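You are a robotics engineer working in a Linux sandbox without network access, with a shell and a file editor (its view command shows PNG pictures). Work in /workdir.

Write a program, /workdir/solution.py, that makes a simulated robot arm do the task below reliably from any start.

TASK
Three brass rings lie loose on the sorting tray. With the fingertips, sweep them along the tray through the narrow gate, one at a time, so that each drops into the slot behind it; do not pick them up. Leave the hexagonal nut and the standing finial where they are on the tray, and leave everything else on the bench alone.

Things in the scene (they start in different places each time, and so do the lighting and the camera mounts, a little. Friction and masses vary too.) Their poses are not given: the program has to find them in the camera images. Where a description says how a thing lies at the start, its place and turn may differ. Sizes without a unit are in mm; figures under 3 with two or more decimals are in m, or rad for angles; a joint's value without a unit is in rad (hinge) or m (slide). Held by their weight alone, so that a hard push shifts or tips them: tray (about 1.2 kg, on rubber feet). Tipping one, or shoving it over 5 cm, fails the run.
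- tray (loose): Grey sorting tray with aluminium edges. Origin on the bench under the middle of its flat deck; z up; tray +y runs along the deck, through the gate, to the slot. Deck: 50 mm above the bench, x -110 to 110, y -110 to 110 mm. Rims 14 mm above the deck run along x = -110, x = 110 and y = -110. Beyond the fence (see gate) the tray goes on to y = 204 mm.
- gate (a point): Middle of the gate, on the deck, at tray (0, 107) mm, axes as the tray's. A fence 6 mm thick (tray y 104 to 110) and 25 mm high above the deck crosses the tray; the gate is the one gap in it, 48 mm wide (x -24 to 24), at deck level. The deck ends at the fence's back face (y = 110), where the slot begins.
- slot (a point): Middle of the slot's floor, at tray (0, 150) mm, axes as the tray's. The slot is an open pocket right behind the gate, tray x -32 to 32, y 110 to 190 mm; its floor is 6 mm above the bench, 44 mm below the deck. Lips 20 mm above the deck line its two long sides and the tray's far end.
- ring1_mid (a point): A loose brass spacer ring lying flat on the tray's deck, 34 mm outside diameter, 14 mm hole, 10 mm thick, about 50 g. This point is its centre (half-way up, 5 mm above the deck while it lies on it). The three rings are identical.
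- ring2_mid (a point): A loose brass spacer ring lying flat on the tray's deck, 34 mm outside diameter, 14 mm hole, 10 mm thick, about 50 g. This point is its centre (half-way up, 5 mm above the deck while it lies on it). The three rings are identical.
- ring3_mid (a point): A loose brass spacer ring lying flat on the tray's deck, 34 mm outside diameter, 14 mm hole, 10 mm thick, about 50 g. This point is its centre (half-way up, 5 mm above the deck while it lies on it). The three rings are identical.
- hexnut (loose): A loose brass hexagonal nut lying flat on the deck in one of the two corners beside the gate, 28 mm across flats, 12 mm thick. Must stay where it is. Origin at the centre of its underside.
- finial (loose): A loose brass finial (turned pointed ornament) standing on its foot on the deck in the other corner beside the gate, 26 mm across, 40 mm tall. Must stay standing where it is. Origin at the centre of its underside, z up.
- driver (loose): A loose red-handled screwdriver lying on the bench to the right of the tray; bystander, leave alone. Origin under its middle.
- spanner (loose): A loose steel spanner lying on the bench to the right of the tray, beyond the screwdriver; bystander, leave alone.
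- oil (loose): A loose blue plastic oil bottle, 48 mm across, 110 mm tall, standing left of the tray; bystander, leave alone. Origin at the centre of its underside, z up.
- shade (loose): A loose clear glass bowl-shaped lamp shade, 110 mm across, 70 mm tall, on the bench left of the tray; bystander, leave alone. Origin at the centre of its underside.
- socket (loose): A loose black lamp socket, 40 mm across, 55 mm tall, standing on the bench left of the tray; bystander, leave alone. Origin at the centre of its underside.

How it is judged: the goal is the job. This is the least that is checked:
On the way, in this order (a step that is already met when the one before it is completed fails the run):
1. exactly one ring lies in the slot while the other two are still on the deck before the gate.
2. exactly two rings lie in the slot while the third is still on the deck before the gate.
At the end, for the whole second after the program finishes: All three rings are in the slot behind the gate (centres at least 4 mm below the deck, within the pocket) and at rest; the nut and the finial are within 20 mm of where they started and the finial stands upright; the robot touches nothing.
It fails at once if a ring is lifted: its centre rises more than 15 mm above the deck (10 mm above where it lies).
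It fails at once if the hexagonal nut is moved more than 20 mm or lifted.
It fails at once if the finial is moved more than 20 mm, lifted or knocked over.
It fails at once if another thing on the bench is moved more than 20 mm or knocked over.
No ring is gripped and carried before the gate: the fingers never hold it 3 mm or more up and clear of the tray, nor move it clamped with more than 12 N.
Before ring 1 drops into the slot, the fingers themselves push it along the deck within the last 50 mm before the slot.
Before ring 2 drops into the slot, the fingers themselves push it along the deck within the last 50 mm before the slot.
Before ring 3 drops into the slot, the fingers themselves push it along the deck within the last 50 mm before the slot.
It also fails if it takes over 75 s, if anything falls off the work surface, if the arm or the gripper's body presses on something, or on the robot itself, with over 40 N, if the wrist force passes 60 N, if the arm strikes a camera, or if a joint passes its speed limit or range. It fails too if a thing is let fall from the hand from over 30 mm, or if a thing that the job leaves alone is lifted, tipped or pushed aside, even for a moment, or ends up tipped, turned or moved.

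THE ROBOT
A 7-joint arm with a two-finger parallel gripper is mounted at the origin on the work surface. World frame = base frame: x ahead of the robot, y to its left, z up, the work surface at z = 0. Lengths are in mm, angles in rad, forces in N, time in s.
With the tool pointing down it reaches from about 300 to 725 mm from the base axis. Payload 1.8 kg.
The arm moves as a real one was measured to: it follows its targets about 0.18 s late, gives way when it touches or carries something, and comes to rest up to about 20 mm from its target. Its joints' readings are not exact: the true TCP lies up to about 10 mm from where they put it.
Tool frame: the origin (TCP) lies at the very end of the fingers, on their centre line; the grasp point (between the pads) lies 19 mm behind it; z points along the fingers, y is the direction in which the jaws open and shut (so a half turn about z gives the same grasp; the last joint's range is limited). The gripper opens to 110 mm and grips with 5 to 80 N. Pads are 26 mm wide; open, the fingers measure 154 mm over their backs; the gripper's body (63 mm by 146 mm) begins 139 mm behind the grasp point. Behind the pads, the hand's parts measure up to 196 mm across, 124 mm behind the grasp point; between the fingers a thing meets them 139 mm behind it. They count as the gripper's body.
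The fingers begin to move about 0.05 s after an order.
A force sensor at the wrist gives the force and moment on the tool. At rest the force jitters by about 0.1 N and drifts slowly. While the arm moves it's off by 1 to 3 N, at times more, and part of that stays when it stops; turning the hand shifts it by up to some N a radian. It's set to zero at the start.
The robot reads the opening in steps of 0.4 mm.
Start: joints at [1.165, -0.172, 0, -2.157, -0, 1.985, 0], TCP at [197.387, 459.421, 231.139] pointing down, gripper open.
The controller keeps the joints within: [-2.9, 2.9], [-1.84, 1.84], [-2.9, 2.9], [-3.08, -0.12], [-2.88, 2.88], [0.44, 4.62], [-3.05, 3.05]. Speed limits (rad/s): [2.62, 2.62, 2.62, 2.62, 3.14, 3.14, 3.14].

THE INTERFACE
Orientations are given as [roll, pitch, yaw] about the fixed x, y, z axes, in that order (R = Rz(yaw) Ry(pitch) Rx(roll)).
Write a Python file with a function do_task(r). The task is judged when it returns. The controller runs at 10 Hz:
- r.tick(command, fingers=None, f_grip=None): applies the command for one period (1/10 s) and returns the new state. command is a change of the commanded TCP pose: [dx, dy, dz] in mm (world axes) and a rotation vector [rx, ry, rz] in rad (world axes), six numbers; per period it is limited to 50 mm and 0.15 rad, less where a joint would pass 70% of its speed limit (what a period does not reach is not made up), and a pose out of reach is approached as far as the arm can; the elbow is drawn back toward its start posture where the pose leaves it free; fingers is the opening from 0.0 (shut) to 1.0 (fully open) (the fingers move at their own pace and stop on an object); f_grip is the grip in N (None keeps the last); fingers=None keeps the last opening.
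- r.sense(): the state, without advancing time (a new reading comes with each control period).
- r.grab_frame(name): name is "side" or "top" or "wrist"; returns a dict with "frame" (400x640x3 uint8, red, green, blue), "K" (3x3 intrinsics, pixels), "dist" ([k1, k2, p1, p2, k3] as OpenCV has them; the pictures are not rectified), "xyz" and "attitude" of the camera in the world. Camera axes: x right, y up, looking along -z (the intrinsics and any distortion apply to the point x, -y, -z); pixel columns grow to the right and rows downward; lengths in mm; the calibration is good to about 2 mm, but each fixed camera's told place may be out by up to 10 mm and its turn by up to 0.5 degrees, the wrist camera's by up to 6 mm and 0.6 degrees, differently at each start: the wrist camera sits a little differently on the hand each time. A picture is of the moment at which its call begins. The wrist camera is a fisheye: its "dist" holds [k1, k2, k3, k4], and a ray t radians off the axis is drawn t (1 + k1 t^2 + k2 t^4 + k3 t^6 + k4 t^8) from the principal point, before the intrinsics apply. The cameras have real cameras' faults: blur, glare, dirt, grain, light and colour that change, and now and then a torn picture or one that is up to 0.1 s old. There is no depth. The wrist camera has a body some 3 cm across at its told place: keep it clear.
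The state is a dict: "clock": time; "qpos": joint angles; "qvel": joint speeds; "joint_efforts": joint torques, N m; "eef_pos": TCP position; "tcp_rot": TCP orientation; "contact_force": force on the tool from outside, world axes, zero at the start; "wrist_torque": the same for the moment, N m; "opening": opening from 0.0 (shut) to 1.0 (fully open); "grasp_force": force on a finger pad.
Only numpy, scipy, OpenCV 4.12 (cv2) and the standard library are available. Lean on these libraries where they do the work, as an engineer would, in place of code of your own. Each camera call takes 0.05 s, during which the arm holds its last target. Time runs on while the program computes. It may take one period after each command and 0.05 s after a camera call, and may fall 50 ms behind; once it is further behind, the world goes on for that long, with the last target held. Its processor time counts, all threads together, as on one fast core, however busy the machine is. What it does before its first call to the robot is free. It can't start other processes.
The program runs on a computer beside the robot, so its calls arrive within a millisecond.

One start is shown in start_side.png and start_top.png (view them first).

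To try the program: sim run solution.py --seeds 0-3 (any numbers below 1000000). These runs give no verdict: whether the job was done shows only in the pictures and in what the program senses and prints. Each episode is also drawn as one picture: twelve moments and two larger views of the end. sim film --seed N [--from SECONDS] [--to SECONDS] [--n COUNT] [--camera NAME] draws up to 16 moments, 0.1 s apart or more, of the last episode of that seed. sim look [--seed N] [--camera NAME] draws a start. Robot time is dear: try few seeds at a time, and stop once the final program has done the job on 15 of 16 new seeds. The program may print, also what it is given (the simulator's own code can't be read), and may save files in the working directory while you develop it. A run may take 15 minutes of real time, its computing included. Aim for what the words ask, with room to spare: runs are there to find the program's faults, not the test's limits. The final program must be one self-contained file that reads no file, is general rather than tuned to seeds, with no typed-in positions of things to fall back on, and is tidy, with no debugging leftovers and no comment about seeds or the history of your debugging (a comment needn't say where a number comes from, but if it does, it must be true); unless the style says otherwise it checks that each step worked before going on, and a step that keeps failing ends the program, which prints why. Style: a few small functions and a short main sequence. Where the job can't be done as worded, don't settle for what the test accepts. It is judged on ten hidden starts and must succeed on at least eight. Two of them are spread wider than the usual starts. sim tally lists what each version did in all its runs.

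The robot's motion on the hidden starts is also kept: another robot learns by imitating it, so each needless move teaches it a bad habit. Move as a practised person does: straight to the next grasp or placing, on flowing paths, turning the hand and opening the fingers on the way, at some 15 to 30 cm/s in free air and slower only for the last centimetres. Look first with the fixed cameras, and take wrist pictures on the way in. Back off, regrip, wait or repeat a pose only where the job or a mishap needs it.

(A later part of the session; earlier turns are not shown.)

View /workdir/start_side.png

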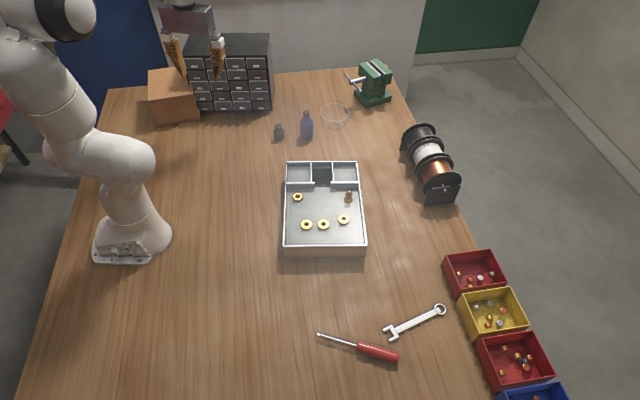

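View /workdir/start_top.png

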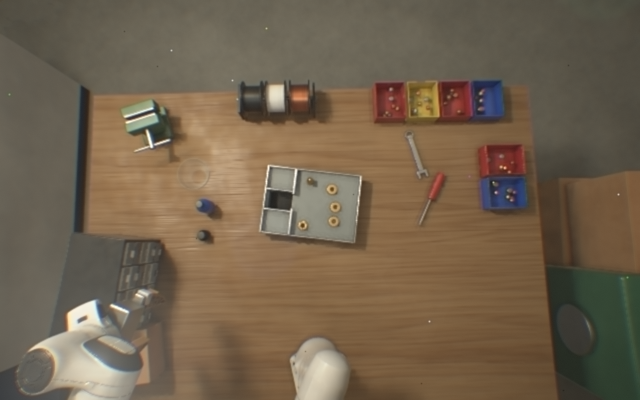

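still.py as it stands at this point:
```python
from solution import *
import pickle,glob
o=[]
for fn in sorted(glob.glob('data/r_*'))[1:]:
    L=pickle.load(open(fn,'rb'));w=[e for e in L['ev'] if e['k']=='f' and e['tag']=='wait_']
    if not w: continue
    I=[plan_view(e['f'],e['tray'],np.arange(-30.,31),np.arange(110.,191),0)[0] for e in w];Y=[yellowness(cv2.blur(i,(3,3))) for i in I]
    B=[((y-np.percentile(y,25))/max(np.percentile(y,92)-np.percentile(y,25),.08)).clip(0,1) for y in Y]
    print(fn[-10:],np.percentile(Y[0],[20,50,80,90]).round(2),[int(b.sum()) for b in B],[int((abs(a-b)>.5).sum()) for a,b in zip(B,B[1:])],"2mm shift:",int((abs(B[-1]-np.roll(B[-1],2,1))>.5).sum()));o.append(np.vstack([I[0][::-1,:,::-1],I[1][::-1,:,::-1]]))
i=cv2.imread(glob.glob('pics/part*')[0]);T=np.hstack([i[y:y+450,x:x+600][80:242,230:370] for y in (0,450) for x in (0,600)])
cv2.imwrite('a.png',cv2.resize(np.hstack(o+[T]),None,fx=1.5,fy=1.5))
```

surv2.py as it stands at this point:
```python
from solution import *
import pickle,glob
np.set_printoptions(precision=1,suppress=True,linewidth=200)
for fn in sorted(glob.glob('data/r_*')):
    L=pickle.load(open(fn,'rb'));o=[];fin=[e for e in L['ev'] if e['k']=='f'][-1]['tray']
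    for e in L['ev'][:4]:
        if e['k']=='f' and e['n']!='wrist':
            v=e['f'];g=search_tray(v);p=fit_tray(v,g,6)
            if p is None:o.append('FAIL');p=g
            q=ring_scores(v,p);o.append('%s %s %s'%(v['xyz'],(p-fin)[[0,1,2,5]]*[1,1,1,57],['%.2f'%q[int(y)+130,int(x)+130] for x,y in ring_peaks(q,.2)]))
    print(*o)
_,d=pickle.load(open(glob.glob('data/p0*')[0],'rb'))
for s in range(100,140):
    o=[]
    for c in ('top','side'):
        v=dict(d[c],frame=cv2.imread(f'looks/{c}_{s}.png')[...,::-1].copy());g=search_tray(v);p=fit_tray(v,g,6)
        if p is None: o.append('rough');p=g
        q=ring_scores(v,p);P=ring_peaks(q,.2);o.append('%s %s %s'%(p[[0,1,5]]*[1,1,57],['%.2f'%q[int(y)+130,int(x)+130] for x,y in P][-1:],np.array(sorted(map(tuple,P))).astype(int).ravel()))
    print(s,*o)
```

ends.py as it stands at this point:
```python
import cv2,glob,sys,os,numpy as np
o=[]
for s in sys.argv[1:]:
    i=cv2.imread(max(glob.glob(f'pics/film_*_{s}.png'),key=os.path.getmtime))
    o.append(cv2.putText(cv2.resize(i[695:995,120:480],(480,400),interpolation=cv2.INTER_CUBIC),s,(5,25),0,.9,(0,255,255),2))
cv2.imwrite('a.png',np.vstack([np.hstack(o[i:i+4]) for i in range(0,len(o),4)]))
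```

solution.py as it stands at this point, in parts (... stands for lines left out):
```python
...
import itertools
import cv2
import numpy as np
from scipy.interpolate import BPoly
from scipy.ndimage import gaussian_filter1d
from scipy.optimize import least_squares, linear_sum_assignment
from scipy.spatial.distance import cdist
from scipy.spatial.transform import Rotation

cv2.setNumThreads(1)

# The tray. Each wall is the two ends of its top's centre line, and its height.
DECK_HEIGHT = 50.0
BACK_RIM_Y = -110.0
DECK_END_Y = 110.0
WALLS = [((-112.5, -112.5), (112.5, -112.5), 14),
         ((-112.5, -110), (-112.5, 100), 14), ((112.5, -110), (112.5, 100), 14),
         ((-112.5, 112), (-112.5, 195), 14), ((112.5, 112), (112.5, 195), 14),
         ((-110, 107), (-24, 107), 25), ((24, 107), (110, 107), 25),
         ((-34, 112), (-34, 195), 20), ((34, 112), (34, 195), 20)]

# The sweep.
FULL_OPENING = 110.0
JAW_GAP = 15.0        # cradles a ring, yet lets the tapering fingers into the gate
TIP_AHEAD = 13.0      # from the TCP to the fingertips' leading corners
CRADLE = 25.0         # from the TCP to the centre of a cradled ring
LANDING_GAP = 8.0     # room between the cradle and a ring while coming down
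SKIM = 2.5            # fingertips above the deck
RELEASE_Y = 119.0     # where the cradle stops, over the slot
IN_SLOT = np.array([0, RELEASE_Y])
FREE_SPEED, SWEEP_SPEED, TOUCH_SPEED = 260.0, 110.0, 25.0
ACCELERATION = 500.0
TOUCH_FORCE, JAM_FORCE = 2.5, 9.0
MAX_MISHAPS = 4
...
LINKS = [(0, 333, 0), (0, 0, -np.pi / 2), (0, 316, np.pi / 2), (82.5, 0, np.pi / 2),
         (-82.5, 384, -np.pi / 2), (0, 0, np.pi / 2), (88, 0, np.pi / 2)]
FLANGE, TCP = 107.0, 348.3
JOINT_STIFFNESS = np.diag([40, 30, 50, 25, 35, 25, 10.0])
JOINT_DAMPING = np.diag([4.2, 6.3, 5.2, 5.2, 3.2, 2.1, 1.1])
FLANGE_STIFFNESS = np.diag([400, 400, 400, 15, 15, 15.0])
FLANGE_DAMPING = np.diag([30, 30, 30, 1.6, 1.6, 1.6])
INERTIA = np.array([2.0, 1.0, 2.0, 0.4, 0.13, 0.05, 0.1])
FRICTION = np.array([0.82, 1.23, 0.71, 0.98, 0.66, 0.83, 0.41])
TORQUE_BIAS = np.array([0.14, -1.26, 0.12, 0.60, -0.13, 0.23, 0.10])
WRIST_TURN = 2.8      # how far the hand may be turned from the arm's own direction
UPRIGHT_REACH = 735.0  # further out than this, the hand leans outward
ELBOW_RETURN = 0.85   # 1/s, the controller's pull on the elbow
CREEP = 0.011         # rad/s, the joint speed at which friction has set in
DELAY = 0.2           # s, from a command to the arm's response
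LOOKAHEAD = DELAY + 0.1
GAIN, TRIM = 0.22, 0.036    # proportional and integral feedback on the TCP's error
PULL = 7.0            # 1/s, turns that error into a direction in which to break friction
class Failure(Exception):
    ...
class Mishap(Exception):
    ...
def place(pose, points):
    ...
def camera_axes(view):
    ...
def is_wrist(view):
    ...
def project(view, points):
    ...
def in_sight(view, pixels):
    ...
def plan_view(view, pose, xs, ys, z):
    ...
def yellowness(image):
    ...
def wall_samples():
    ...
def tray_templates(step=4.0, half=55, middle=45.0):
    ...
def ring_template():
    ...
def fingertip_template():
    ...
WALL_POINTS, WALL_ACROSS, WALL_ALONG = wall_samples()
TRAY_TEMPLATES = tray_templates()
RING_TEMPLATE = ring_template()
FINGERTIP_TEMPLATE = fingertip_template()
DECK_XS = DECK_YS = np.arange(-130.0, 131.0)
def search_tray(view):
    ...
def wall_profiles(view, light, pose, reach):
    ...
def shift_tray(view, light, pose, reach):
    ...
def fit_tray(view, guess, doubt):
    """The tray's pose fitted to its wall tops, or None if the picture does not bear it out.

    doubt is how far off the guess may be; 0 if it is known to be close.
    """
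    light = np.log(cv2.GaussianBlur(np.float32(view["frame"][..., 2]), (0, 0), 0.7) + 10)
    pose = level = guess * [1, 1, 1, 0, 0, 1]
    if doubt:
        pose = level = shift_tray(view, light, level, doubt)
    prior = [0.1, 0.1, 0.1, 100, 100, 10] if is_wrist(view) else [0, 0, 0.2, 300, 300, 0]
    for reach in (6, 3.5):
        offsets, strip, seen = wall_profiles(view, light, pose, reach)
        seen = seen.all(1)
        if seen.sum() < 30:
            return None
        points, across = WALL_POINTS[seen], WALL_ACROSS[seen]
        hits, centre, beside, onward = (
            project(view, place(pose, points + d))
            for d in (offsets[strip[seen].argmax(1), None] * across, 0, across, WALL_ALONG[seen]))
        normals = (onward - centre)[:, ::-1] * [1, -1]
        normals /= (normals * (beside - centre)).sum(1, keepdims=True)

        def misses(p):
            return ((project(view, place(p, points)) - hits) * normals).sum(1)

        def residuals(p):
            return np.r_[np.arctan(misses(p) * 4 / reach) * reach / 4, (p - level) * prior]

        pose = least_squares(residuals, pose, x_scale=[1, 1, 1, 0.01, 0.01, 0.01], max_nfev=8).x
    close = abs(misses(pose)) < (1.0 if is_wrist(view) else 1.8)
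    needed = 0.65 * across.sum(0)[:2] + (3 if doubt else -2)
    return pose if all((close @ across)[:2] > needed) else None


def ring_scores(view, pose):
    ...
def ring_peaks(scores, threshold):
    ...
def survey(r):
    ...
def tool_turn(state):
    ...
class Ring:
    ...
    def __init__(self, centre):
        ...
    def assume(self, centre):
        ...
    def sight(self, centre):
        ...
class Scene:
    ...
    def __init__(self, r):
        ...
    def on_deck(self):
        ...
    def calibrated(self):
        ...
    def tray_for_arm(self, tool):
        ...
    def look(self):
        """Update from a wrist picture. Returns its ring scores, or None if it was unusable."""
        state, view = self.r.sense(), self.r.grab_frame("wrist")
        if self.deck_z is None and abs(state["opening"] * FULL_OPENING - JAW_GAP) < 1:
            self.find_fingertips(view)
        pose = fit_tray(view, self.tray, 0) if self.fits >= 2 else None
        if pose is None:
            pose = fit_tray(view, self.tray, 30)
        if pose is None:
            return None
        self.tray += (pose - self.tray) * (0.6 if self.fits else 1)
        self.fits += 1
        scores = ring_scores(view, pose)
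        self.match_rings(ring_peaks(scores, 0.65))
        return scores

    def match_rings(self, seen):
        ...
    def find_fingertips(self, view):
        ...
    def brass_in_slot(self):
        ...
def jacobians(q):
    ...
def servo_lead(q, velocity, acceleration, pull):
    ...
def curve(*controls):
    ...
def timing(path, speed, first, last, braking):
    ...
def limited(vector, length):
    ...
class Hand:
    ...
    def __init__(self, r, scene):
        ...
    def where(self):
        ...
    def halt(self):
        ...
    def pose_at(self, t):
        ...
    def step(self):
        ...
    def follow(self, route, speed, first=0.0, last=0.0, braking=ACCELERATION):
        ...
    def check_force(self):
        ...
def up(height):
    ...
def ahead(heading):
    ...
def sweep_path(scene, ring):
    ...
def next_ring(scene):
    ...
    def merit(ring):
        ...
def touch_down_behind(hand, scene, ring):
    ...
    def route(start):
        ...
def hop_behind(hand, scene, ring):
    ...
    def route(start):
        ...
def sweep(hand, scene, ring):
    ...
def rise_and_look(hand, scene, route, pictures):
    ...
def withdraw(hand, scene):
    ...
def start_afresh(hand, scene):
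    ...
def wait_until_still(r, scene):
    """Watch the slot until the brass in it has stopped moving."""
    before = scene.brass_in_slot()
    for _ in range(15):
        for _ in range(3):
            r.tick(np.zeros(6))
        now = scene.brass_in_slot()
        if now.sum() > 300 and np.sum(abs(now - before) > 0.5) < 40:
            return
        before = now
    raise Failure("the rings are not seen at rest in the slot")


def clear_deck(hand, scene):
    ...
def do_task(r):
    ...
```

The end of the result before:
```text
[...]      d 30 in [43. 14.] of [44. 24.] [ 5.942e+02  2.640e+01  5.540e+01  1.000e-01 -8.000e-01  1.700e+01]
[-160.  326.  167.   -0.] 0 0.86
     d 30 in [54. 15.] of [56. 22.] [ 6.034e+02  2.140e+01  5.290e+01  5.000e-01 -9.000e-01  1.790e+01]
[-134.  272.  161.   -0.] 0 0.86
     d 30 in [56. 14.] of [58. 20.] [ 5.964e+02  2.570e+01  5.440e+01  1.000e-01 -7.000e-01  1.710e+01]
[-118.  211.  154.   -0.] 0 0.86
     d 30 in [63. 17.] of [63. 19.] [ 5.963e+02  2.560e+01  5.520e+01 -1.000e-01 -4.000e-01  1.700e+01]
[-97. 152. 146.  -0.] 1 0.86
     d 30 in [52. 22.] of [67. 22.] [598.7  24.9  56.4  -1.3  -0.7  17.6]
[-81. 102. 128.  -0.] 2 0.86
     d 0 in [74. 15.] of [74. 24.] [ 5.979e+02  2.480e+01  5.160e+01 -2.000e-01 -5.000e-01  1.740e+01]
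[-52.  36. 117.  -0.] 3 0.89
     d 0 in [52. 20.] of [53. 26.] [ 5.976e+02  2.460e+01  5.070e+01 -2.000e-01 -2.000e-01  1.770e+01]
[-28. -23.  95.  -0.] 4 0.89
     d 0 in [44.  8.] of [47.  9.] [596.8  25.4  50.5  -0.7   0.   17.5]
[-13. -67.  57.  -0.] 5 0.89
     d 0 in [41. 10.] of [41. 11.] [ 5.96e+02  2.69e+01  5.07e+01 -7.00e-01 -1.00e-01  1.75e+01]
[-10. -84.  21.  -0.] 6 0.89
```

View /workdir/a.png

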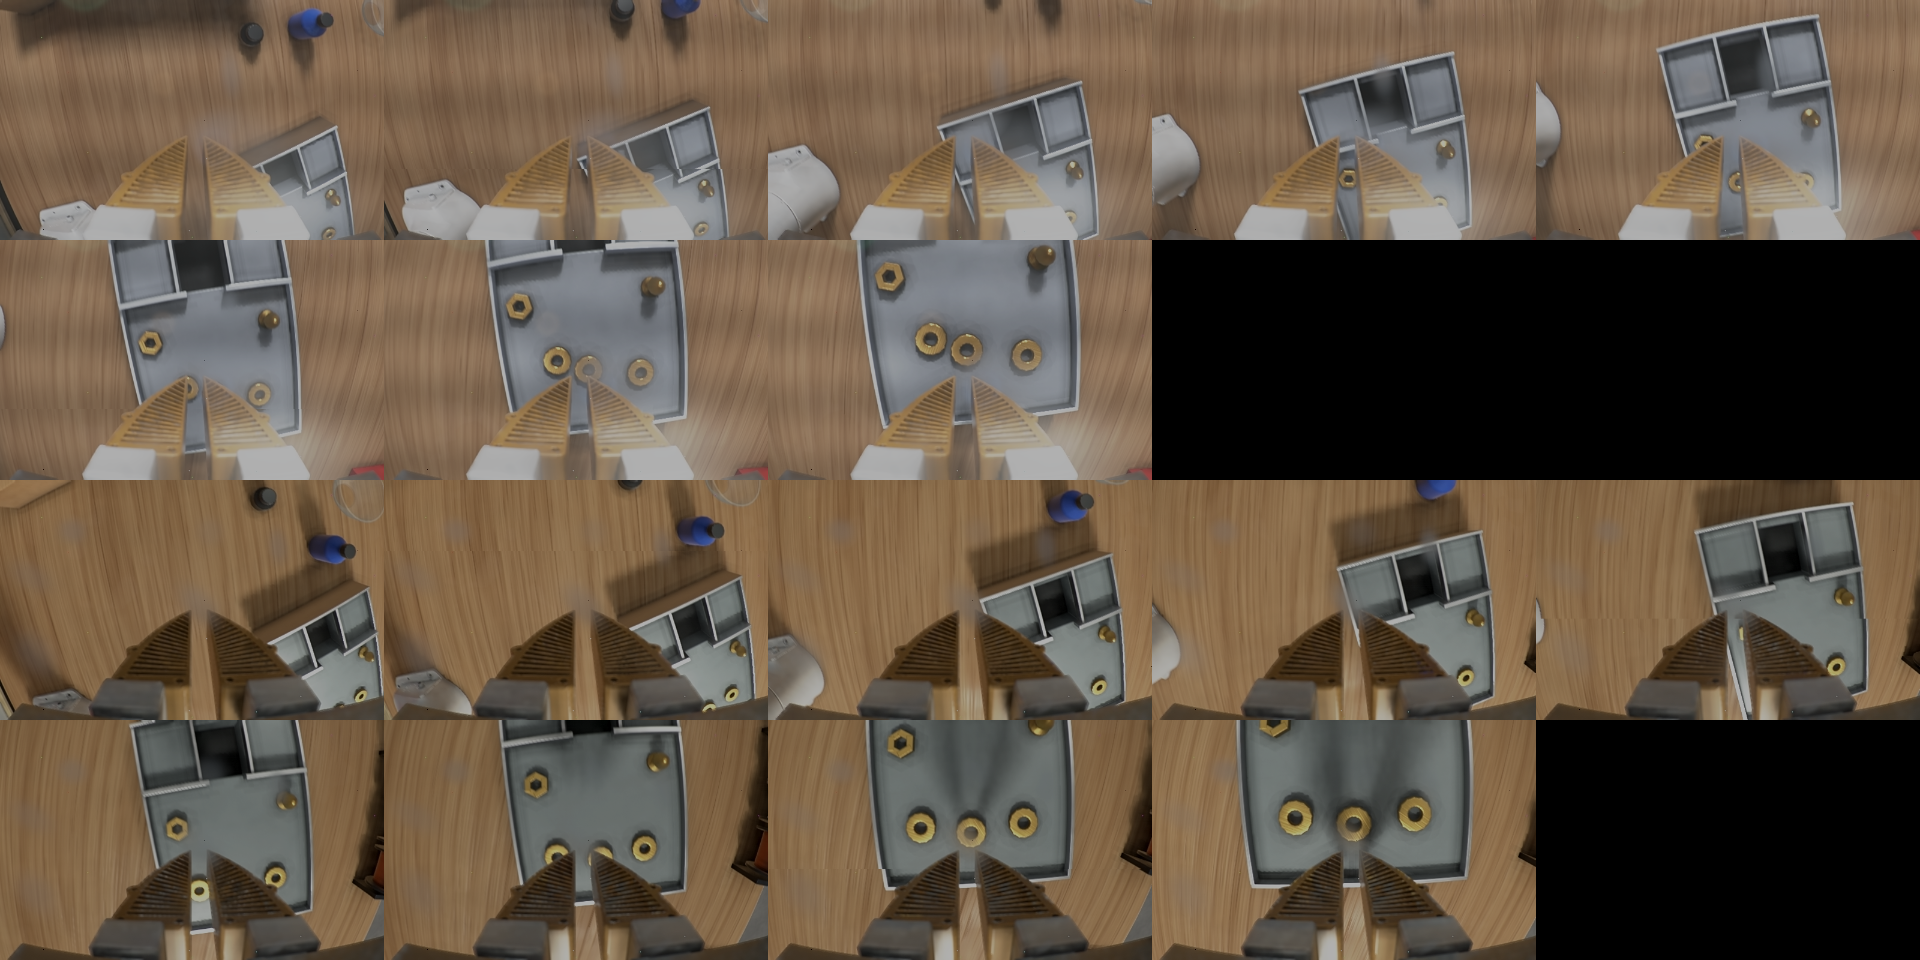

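```bash
cd /workdir; cat > far.py <<'E'
from solution import *
import pickle,glob
np.set_printoptions(precision=2,suppress=True,linewidth=200)
for fn in sorted(glob.glob('data/r_*'))[1:9]:
    L=pickle.load(open(fn,'rb'));e=[e for e in L['ev'] if e['k']=='f' and e['tag']=='withd'][-1];p=fit_tray(e['f'],e['tray'],0)
    ys=np.arange(185,215.1,.25);im,px=plan_view(e['f'],p,np.arange(-100,100.1,.25),ys,20)
    if px[...,1][:90].min()<0: print('cut');continue
    g=np.gradient(np.log(im[...,2]+10.).mean(1));g[px[...,1].min(1)<1]=0;print(ys[g.argmax()],ys[g.argmin()])
E
python3 far.py
```

```text
199.75 204.75
199.25 204.5
199.75 204.75
199.75 204.5
cut
cut
cut
cut
```

```bash
cd /workdir; cp solution.py old.py; python3 - <<'E'
s=open('solution.py').read()
def rep(a,b,n=1):
    global s
    assert s.count(a)==n,(a,s.count(a))
    s=s.replace(a,b)
rep("WALLS = [((-112.5, -112.5), (112.5, -112.5), 14),","WALLS = [((-112.5, -112.5), (112.5, -112.5), 14), ((-112.5, 202), (112.5, 202), 20),")
rep("""    close = abs(misses(pose)) < (1.0 if is_wrist(view) else 1.8)
    needed = 0.65 * across.sum(0)[:2] + (3 if doubt else -2)
""","""    # The hand mostly moves along y, which blurs the walls that run across it.
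    close = abs(misses(pose)) < (across @ [1.2, 2.2, 0] if is_wrist(view) else 1.8)
    needed = 0.65 * across.sum(0)[:2] + (1.5 if doubt else -2)
""")
rep("if self.fits >= 2 else None","if self.fits else None")
rep("np.sum(abs(now - before) > 0.5) < 40","np.sum(abs(now - before) > 0.35) < 40")
open('solution.py','w').write(s)
E
sed -i 's/>\.5)/>.35)/g' still.py; python3 still.py; cat > acc.py <<'E'
import solution,old,pickle,glob,numpy as np
for fn in sorted(glob.glob('data/r_*'))[5:]:
  L=pickle.load(open(fn,'rb'));F=[e for e in L['ev'] if e['k']=='f' and e['tag']!='wait_'];res=[]
  for S in (old,solution):
    it=iter(F)
    class R:
        def sense(s): return s.e['s'] if hasattr(s,'e') else L['s0']
        def grab_frame(s,n): return next(it)['f']
    r=R();sc=S.Scene(r);sc.match_rings=lambda s:0;o='';T=[];z=None
    for e in F[3:]:
        r.e=e;o+='.' if sc.look() is None else e['tag'][0];T.append(sc.tray.copy())
        if z is None and sc.calibrated(): z=int(e['where'][2])
    res.append(np.array(T));print(fn[-10:],o,z)
  print('     max diff after approach',abs(res[0]-res[1])[7:,:3].max(0).round(1))
E
python3 acc.py; python3 surv2.py | tail -40 | grep -o "\['0\...'\]" | sort | uniq -c | head -3
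```

```text
473094.pkl [0.   0.02 0.47 0.57] [1327, 1345] [0] 2mm shift: 272
473375.pkl [-0.02  0.07  0.47  0.56] [1623, 1596] [0] 2mm shift: 191
474972.pkl [-0.03  0.07  0.44  0.52] [1676, 1665] [0] 2mm shift: 226
475897.pkl [0.   0.05 0.51 0.63] [1379, 1365] [0] 2mm shift: 177
137200.pkl [-0.02  0.06  0.47  0.56] [1541, 1555] [4] 2mm shift: 85
140552.pkl [-0.01  0.    0.51  0.57] [1514, 1500] [0] 2mm shift: 210
145205.pkl [0.   0.04 0.53 0.62] [1390, 1443] [0] 2mm shift: 187
146392.pkl [-0.04  0.01  0.33  0.42] [1434, 1386] [16] 2mm shift: 179
673594.pkl [-0.11 -0.04  0.37  0.45] [1613, 1636] [0] 2mm shift: 112
775006.pkl [-0.08  0.01  0.33  0.41] [1730, 1795] [0] 2mm shift: 169
006344.pkl [-0.01  0.02  0.3   0.41] [1393, 1437] [4] 2mm shift: 175
281431.pkl [-0.01  0.01  0.32  0.43] [1319, 1102, 1102, 1083, 1056] [266, 0, 0, 0] 2mm shift: 130
137200.pkl tttttttssshhhsssh.hsssww 102
137200.pkl tttttttssshhhssshhhsssww 102
     max diff after approach [1.1 1.  0.5]
140552.pkl ttttt.ttttssshhhssshhhssssww 169
140552.pkl ttttt.ttttssshhhssshhhssssww 169
     max diff after approach [0.7 1.4 0.4]
145205.pkl ........tt.tsssh.hhssshhhhssssww 111
145205.pkl ..ttttttttttssshhhhssshhhhssssww 168
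     max diff after approach [8.6 3.7 4. ]
146392.pkl ...tttttttssshhhhssshh.hsssww 149
146392.pkl ttttttttttssshhhhssshhhhsssww 176
     max diff after approach [0.6 0.5 0.4]
600036.pkl .ttttttt 146
600036.pkl .ttttttt 146
     max diff after approach [0.  0.2 0.1]
673594.pkl ttttttttssssssssttttsshhhh.ssh.hsssshhww 154
673594.pkl ttttttttssssssssttttsshhhhssshhhsssshhww 154
     max diff after approach [0.6 2.7 0.7]
775006.pkl ttttttttssssssssttttsshhhhssshsssssttttthhhhssssww 153
775006.pkl ttttttttssssssssttttsshhhhssshsssssttttthhhhssssww 153
     max diff after approach [0.1 0.2 0.1]
006344.pkl ttttttttssshhhssshh.hss.ww 151
006344.pkl ttttttttssshhhssshhhhss.ww 151
     max diff after approach [2.1 6.4 1.3]
281431.pkl .tt.ttttssshhhssshhhsssww 141
281431.pkl ttt.ttttssshhhssshhhsssww 156
     max diff after approach [0.1 0.4 0.3]
524845.pkl ..t.t.tt 125
524845.pkl tttttttt 134
     max diff after approach [0.3 0.3 0.2]
526797.pkl ...tttttt 128
526797.pkl ttttttttt 161
     max diff after approach [0.1 0.  0.1]
      1 ['0.52']
      1 ['0.53']
      4 ['0.54']
```

```bash
cd /workdir; python3 - <<'E'
s=open('solution.py').read()
a="""        self.tray += (pose - self.tray) * (0.6 if self.fits else 1)
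"""
assert a in s
s=s.replace(a,"""        change = (pose - self.tray) * (0.6 if self.fits else 1)
        self.tray += change if self.fits < 5 else change.clip(-2, 2)    # pictures can be torn
""")
open('solution.py','w').write(s)
E
cat >> acc.py <<'E'
  if '006344' in fn or '145205' in fn: print(np.c_[res[0][:,:2],res[1][:,:2],[e['where'][1:3] for e in F[3:]]].round(1))
E
python3 acc.py | grep -v pkl
```

```text
     max diff after approach [1.1 0.9 0.5]
     max diff after approach [0.9 1.3 0.6]
     max diff after approach [7.8 3.7 4. ]
[[ 554.5 -130.1  554.2 -130.2  616.   179.6]
 [ 554.5 -130.1  554.2 -130.2  558.4  177.3]
 [ 554.5 -130.1  553.6 -131.2  492.4  172.7]
 [ 554.5 -130.1  554.5 -130.8  428.5  168.5]
 [ 554.5 -130.1  557.3 -132.1  366.2  162.8]
 [ 554.5 -130.1  558.9 -132.8  305.8  154.8]
 [ 554.5 -130.1  560.3 -133.7  244.4  147.3]
 [ 554.5 -130.1  562.3 -133.7  176.8  138.3]
 [ 563.6 -134.7  563.1 -134.6  119.   126.3]
 [ 563.8 -134.7  563.9 -135.3   63.1  111.3]
 [ 563.8 -134.7  564.7 -135.9   -7.4   92.8]
 [ 564.3 -133.6  564.7 -134.1  -55.1   55. ]
 [ 565.1 -133.4  565.3 -133.9  -35.9    2.1]
 [ 564.  -131.4  564.1 -131.9   -0.8    2.1]
 [ 563.2 -130.7  563.3 -130.9   37.7    2.2]
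 [ 562.5 -130.8  562.5 -131.    85.2    7.2]
 [ 562.5 -130.8  563.7 -132.3   28.9   31.7]
 [ 564.8 -132.8  565.4 -133.5  -46.3   38.3]
 [ 566.6 -133.9  566.9 -134.2  -72.8    8.1]
 [ 567.1 -133.8  567.1 -133.9  -42.5    3.1]
 [ 567.1 -131.4  567.1 -131.9  -11.3    2.6]
 [ 565.5 -131.1  565.5 -131.3   23.8    2.7]
 [ 563.3 -130.9  563.5 -131.    88.9    4.9]
 [ 562.7 -131.7  562.7 -131.7   41.4   26.9]
 [ 562.3 -130.9  562.3 -130.9  -35.6   41.1]
 [ 561.8 -130.5  561.8 -130.5  -70.4   11.5]
 [ 560.2 -128.9  560.2 -128.9  -46.8    1.8]
 [ 560.8 -129.3  560.9 -129.3  -14.8    1.2]
 [ 560.4 -129.5  560.4 -129.5   20.7    2.3]
 [ 559.9 -130.1  559.9 -130.1   56.5    2.2]
 [ 561.4 -130.9  561.4 -130.9   64.5   50.5]
 [ 562.2 -131.4  562.2 -131.4   61.6   57.2]]
     max diff after approach [3.  5.  0.4]
     max diff after approach [0.  0.2 0.1]
     max diff after approach [0.7 2.7 0.8]
     max diff after approach [0.1 0.8 0.8]
     max diff after approach [2.  6.4 1.3]
[[639.6  36.2 641.5  35.4 270.5 162.6]
 [641.3  35.8 642.3  35.3 222.4 151.2]
 [642.3  35.3 643.2  34.8 167.2 148.9]
 [643.5  34.7 644.1  34.3 111.7 137.3]
 [644.6  34.  645.1  33.7  59.1 122.7]
 [645.2  33.6 645.4  33.5   5.2 104. ]
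 [645.7  33.  645.7  33.1 -42.4  73.9]
 [645.5  34.1 645.5  34.2 -70.   33.8]
 [645.4  34.1 645.4  34.1 -38.7   1.1]
 [644.8  35.7 644.8  35.7  -1.1   1.6]
 [644.4  36.1 644.4  36.1  37.4   1.6]
 [643.7  36.9 643.9  36.3  89.3   5.9]
 [642.3  30.4 641.9  36.9  35.9  32.5]
 [643.9  32.1 643.7  34.9 -30.7  34.6]
 [644.2  33.4 644.3  34.5 -17.    3.3]
 [643.8  34.2 643.8  34.7  13.7   2.8]
 [643.6  35.5 643.6  35.7  48.1   2.6]
 [643.   36.3 643.5  36.2  91.    5.5]
 [643.9  35.9 644.1  35.9  41.1  29.8]
 [643.9  35.9 645.9  34.6 -33.6  39.9]
 [644.9  36.4 645.7  35.9 -70.5   9.8]
 [644.9  37.1 645.2  36.8 -42.5   1.4]
 [645.   37.5 645.1  37.4 -10.6   1.2]
 [645.   37.5 645.1  37.4  24.2   1.6]
 [644.5  36.6 644.6  36.7  66.5  47. ]
 [644.4  36.4 644.5  36.5  63.   57.1]]
     max diff after approach [0.1 0.4 0.3]
     max diff after approach [0.3 0.3 0.2]
     max diff after approach [0.  0.  0.1]
```

```bash
cd /workdir; sed -i "s/'006344' in fn or '145205' in fn/'146392' in fn/" acc.py; python3 acc.py | grep -A32 146392 | cut -c1-60; sim run solution.py --seeds 400-407 | grep -v drawn | grep -v printed; sim tally | tail -1; python3 ends.py $(seq 400 407)
```

View /workdir/a.png

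```text
146392.pkl ...tttttttssshhhhssshh.hsssww 149
146392.pkl ttttttttttssshhhhssshhhhsssww 176
     max diff after approach [3.  5.  0.4]
[[ 4.860e+02 -1.330e+01  4.931e+02 -2.340e+01  4.892e+02  1.
 [ 4.860e+02 -1.330e+01  4.891e+02 -2.010e+01  4.287e+02  1.
 [ 4.860e+02 -1.330e+01  4.934e+02 -2.180e+01  3.644e+02  1.
 [ 4.901e+02 -1.850e+01  4.915e+02 -2.000e+01  3.005e+02  1.
 [ 4.908e+02 -1.850e+01  4.922e+02 -1.970e+01  2.419e+02  1.
 [ 4.925e+02 -1.960e+01  4.930e+02 -2.020e+01  1.781e+02  1.
 [ 4.939e+02 -2.030e+01  4.943e+02 -2.090e+01  1.167e+02  1.
 [ 4.951e+02 -2.110e+01  4.954e+02 -2.160e+01  5.170e+01  1.
 [ 4.957e+02 -2.180e+01  4.959e+02 -2.200e+01 -1.900e+00  9.
 [ 4.958e+02 -2.120e+01  4.959e+02 -2.140e+01 -5.000e+01  5.
 [ 4.963e+02 -2.110e+01  4.963e+02 -2.120e+01 -3.700e+01  3.
 [ 4.954e+02 -1.900e+01  4.954e+02 -1.920e+01 -1.000e-01  2.
 [ 4.950e+02 -1.800e+01  4.950e+02 -1.820e+01  3.720e+01  2.
 [ 4.942e+02 -1.760e+01  4.942e+02 -1.770e+01  8.440e+01  7.
 [ 4.952e+02 -1.930e+01  4.952e+02 -1.940e+01  2.720e+01  3.
 [ 4.929e+02 -1.630e+01  4.959e+02 -2.140e+01 -4.440e+01  3.
 [ 4.951e+02 -1.970e+01  4.964e+02 -2.180e+01 -7.100e+01  7.
 [ 4.960e+02 -2.050e+01  4.965e+02 -2.140e+01 -4.240e+01  3.
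 [ 4.977e+02 -2.050e+01  4.979e+02 -2.100e+01 -8.200e+00  2.
 [ 4.968e+02 -1.900e+01  4.969e+02 -1.910e+01  2.370e+01  2.
 [ 4.949e+02 -1.780e+01  4.949e+02 -1.790e+01  8.620e+01  5.
 [ 4.956e+02 -1.790e+01  4.956e+02 -1.800e+01  4.050e+01  3.
 [ 4.956e+02 -1.790e+01  4.951e+02 -1.800e+01 -3.030e+01  3.
 [ 4.946e+02 -1.720e+01  4.944e+02 -1.730e+01 -5.560e+01  7.
 [ 4.926e+02 -1.570e+01  4.926e+02 -1.580e+01 -2.700e+01  1.
 [ 4.925e+02 -1.560e+01  4.925e+02 -1.560e+01  2.700e+00  1.
 [ 4.933e+02 -1.620e+01  4.933e+02 -1.610e+01  3.830e+01  2.
 [ 4.937e+02 -1.750e+01  4.938e+02 -1.740e+01  6.440e+01  5.
 [ 4.941e+02 -1.800e+01  4.941e+02 -1.790e+01  6.270e+01  5.
600036.pkl .ttttttt 146
600036.pkl .ttttttt 146
seed 400: ran (15.17 s, 0.07 s of it while the program computed)
  peaks (forces smoothed over 0.04 s; joint_speed as a share of its limit): {'wrist_N': 11.28, 'joint_speed': 0.35}
    The three rings are in the slot.
seed 401: ran (14.62 s, 0.07 s of it while the program computed)
  peaks (forces smoothed over 0.04 s; joint_speed as a share of its limit): {'wrist_N': 7.29, 'joint_speed': 0.35}
    The three rings are in the slot.
seed 402: ran (14.27 s, 0.07 s of it while the program computed)
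  peaks (forces smoothed over 0.04 s; joint_speed as a share of its limit): {'wrist_N': 7.34, 'joint_speed': 0.38}
    The three rings are in the slot.
seed 403: ran (13.87 s, 0.07 s of it while the program computed)
  peaks (forces smoothed over 0.04 s; joint_speed as a share of its limit): {'wrist_N': 10.87, 'joint_speed': 0.42}
    The three rings are in the slot.
seed 404: ran (14.82 s, 0.07 s of it while the program computed)
  peaks (forces smoothed over 0.04 s; joint_speed as a share of its limit): {'wrist_N': 10.05, 'joint_speed': 0.36}
    The three rings are in the slot.
seed 405: ran (15.01 s, 0.06 s of it while the program computed)
  peaks (forces smoothed over 0.04 s; joint_speed as a share of its limit): {'wrist_N': 10.56, 'joint_speed': 0.39}
    The three rings are in the slot.
seed 406: ran (14.85 s)
  peaks (forces smoothed over 0.04 s; joint_speed as a share of its limit): {'wrist_N': 9.57, 'joint_speed': 0.39}
    The three rings are in the slot.
seed 407: ran (15.21 s, 0.06 s of it while the program computed)
  peaks (forces smoothed over 0.04 s; joint_speed as a share of its limit): {'wrist_N': 11.34, 'joint_speed': 0.41}
    The three rings are in the slot.
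8 run
version 16, solution.py as it stands: 8 runs, on seeds 400-407; peak wrist force 11 N, highest fall 16 mm, largest shift of a thing to be left alone 0 mm
```

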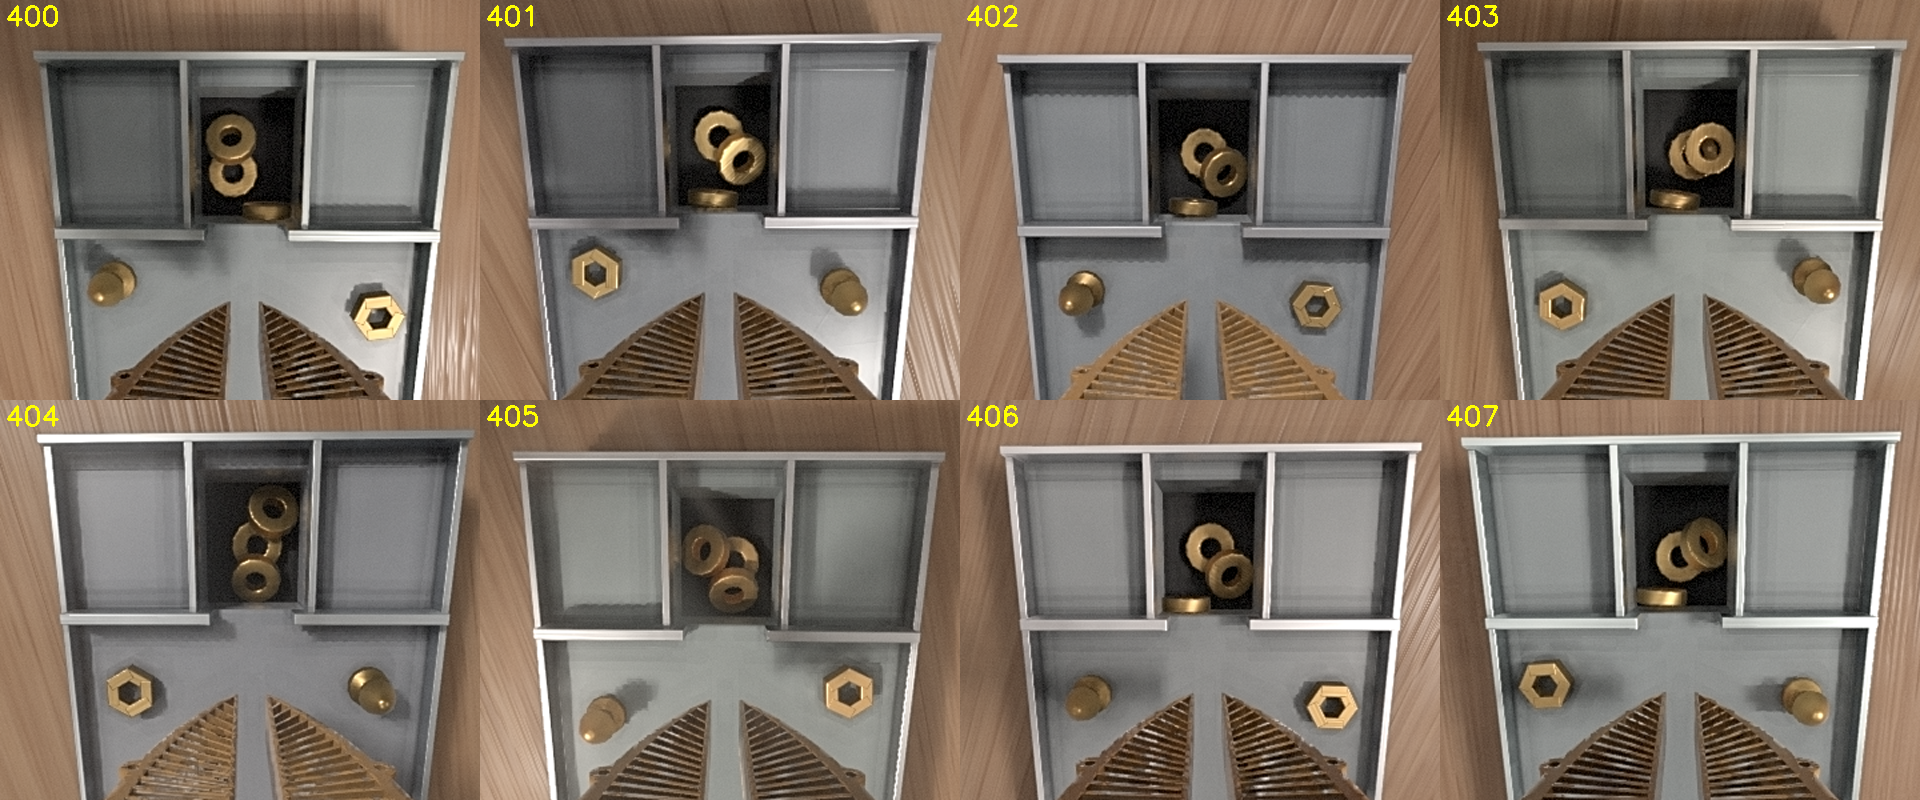

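```bash
cd /workdir; sim run solution.py --seeds 408-415 | grep -v drawn | grep -v printed; sim tally | tail -1; python3 ends.py $(seq 408 415); cp $(ls -t pics/film_*_415.png | head -1) b.png; grep -n -i -E "seed|dbg|debug|open\(|pickle" solution.py; awk 'length>100' solution.py
```

View /workdir/a.png

View /workdir/b.png

```text
seed 408: ran (15.3 s, 0.05 s of it while the program computed)
  peaks (forces smoothed over 0.04 s; joint_speed as a share of its limit): {'wrist_N': 7.08, 'joint_speed': 0.33}
    The three rings are in the slot.
seed 409: ran (14.58 s, 0.13 s of it while the program computed)
  peaks (forces smoothed over 0.04 s; joint_speed as a share of its limit): {'wrist_N': 10.09, 'joint_speed': 0.41}
    The three rings are in the slot.
seed 410: ran (14.26 s, 0.06 s of it while the program computed)
  peaks (forces smoothed over 0.04 s; joint_speed as a share of its limit): {'wrist_N': 10.77, 'joint_speed': 0.37}
    The three rings are in the slot.
seed 411: ran (14.22 s, 0.07 s of it while the program computed)
  peaks (forces smoothed over 0.04 s; joint_speed as a share of its limit): {'wrist_N': 8.93, 'joint_speed': 0.37}
    The three rings are in the slot.
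seed 412: ran (14.11 s, 0.11 s of it while the program computed)
  peaks (forces smoothed over 0.04 s; joint_speed as a share of its limit): {'wrist_N': 9.77, 'joint_speed': 0.42}
    The three rings are in the slot.
seed 413: ran (14.65 s, 0.15 s of it while the program computed)
  peaks (forces smoothed over 0.04 s; joint_speed as a share of its limit): {'wrist_N': 8.03, 'joint_speed': 0.38}
    The three rings are in the slot.
seed 414: ran (14.52 s, 0.12 s of it while the program computed)
  peaks (forces smoothed over 0.04 s; joint_speed as a share of its limit): {'wrist_N': 5.57, 'joint_speed': 0.35}
    The three rings are in the slot.
seed 415: ran (14.95 s)
  peaks (forces smoothed over 0.04 s; joint_speed as a share of its limit): {'wrist_N': 10.09, 'joint_speed': 0.38}
    The three rings are in the slot.
8 run
version 16, solution.py as it stands: 16 runs, on seeds 400-415; peak wrist force 11 N, highest fall 16 mm, largest shift of a thing to be left alone 0 mm
```

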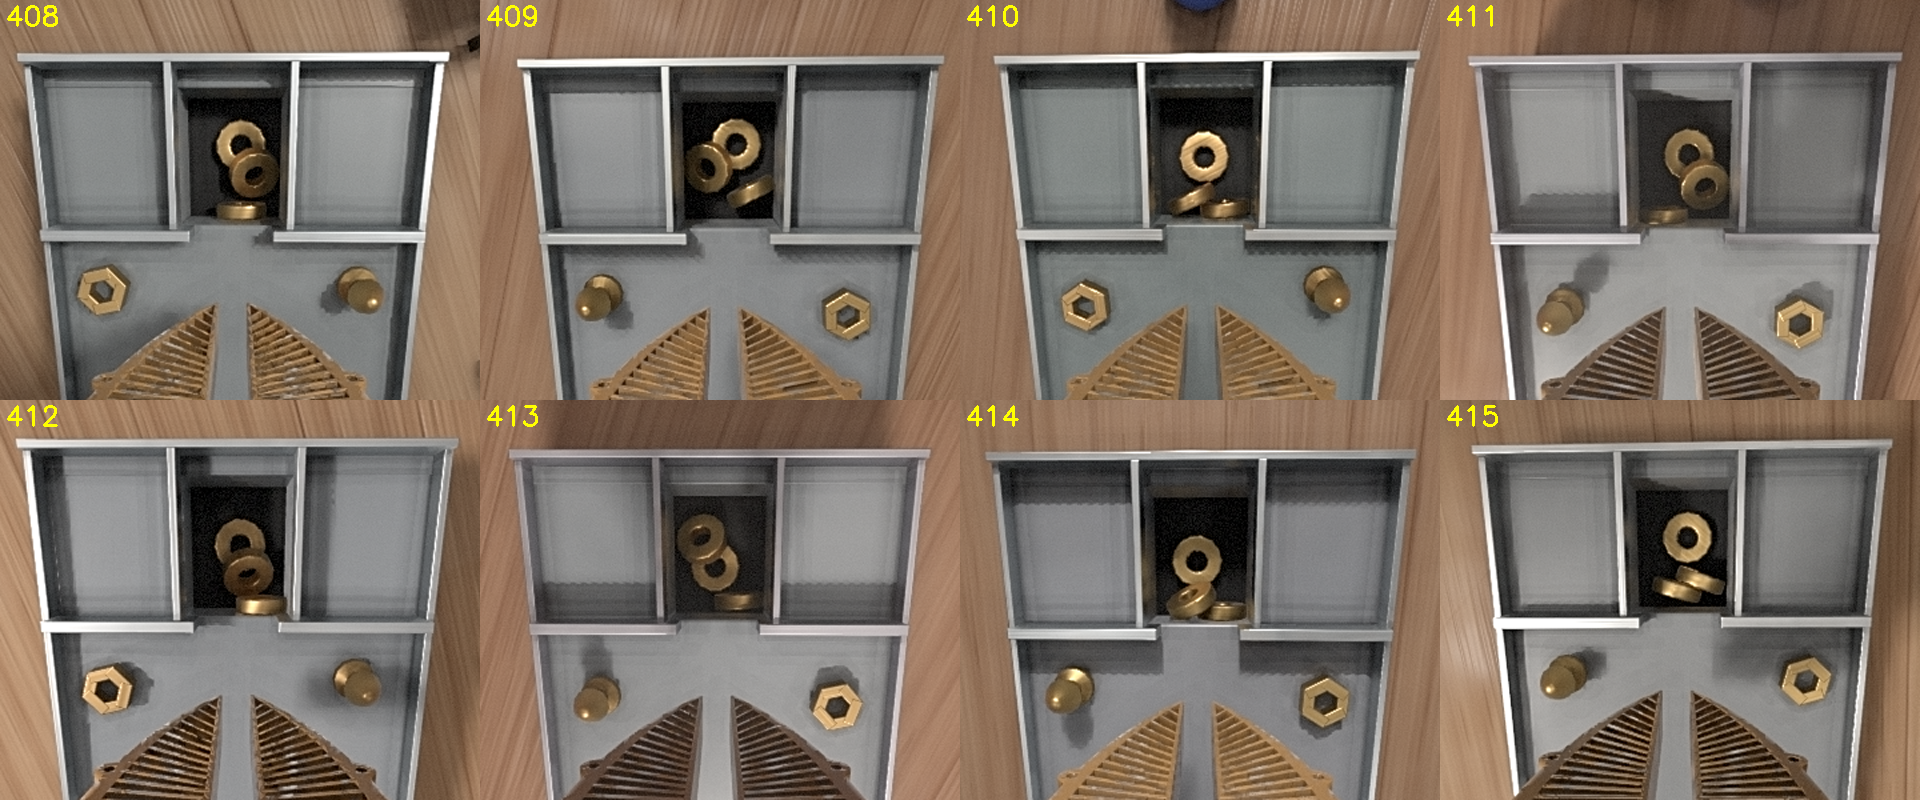

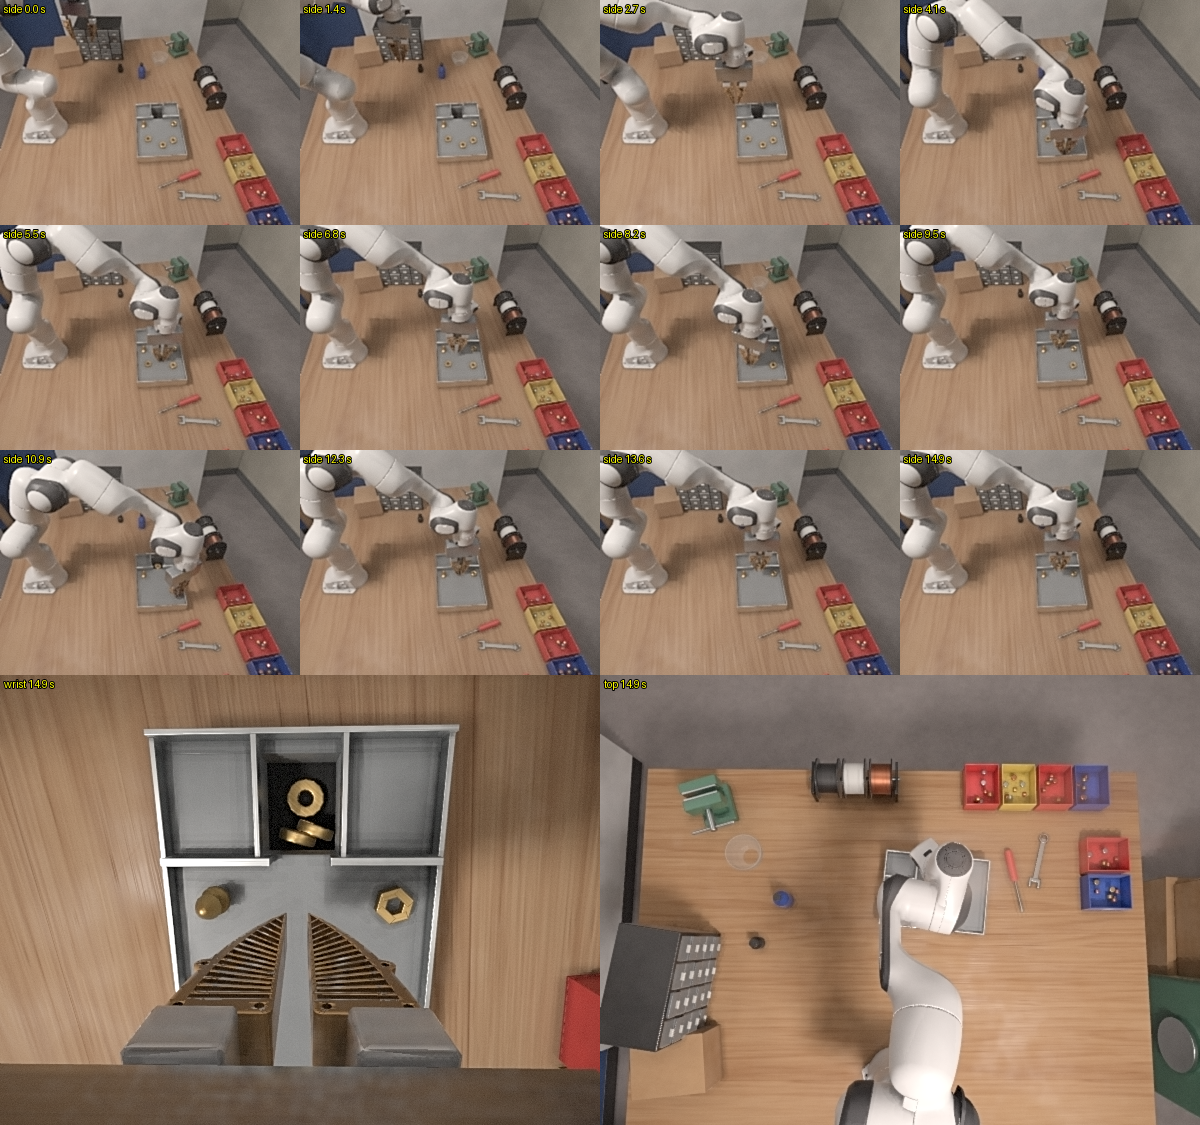

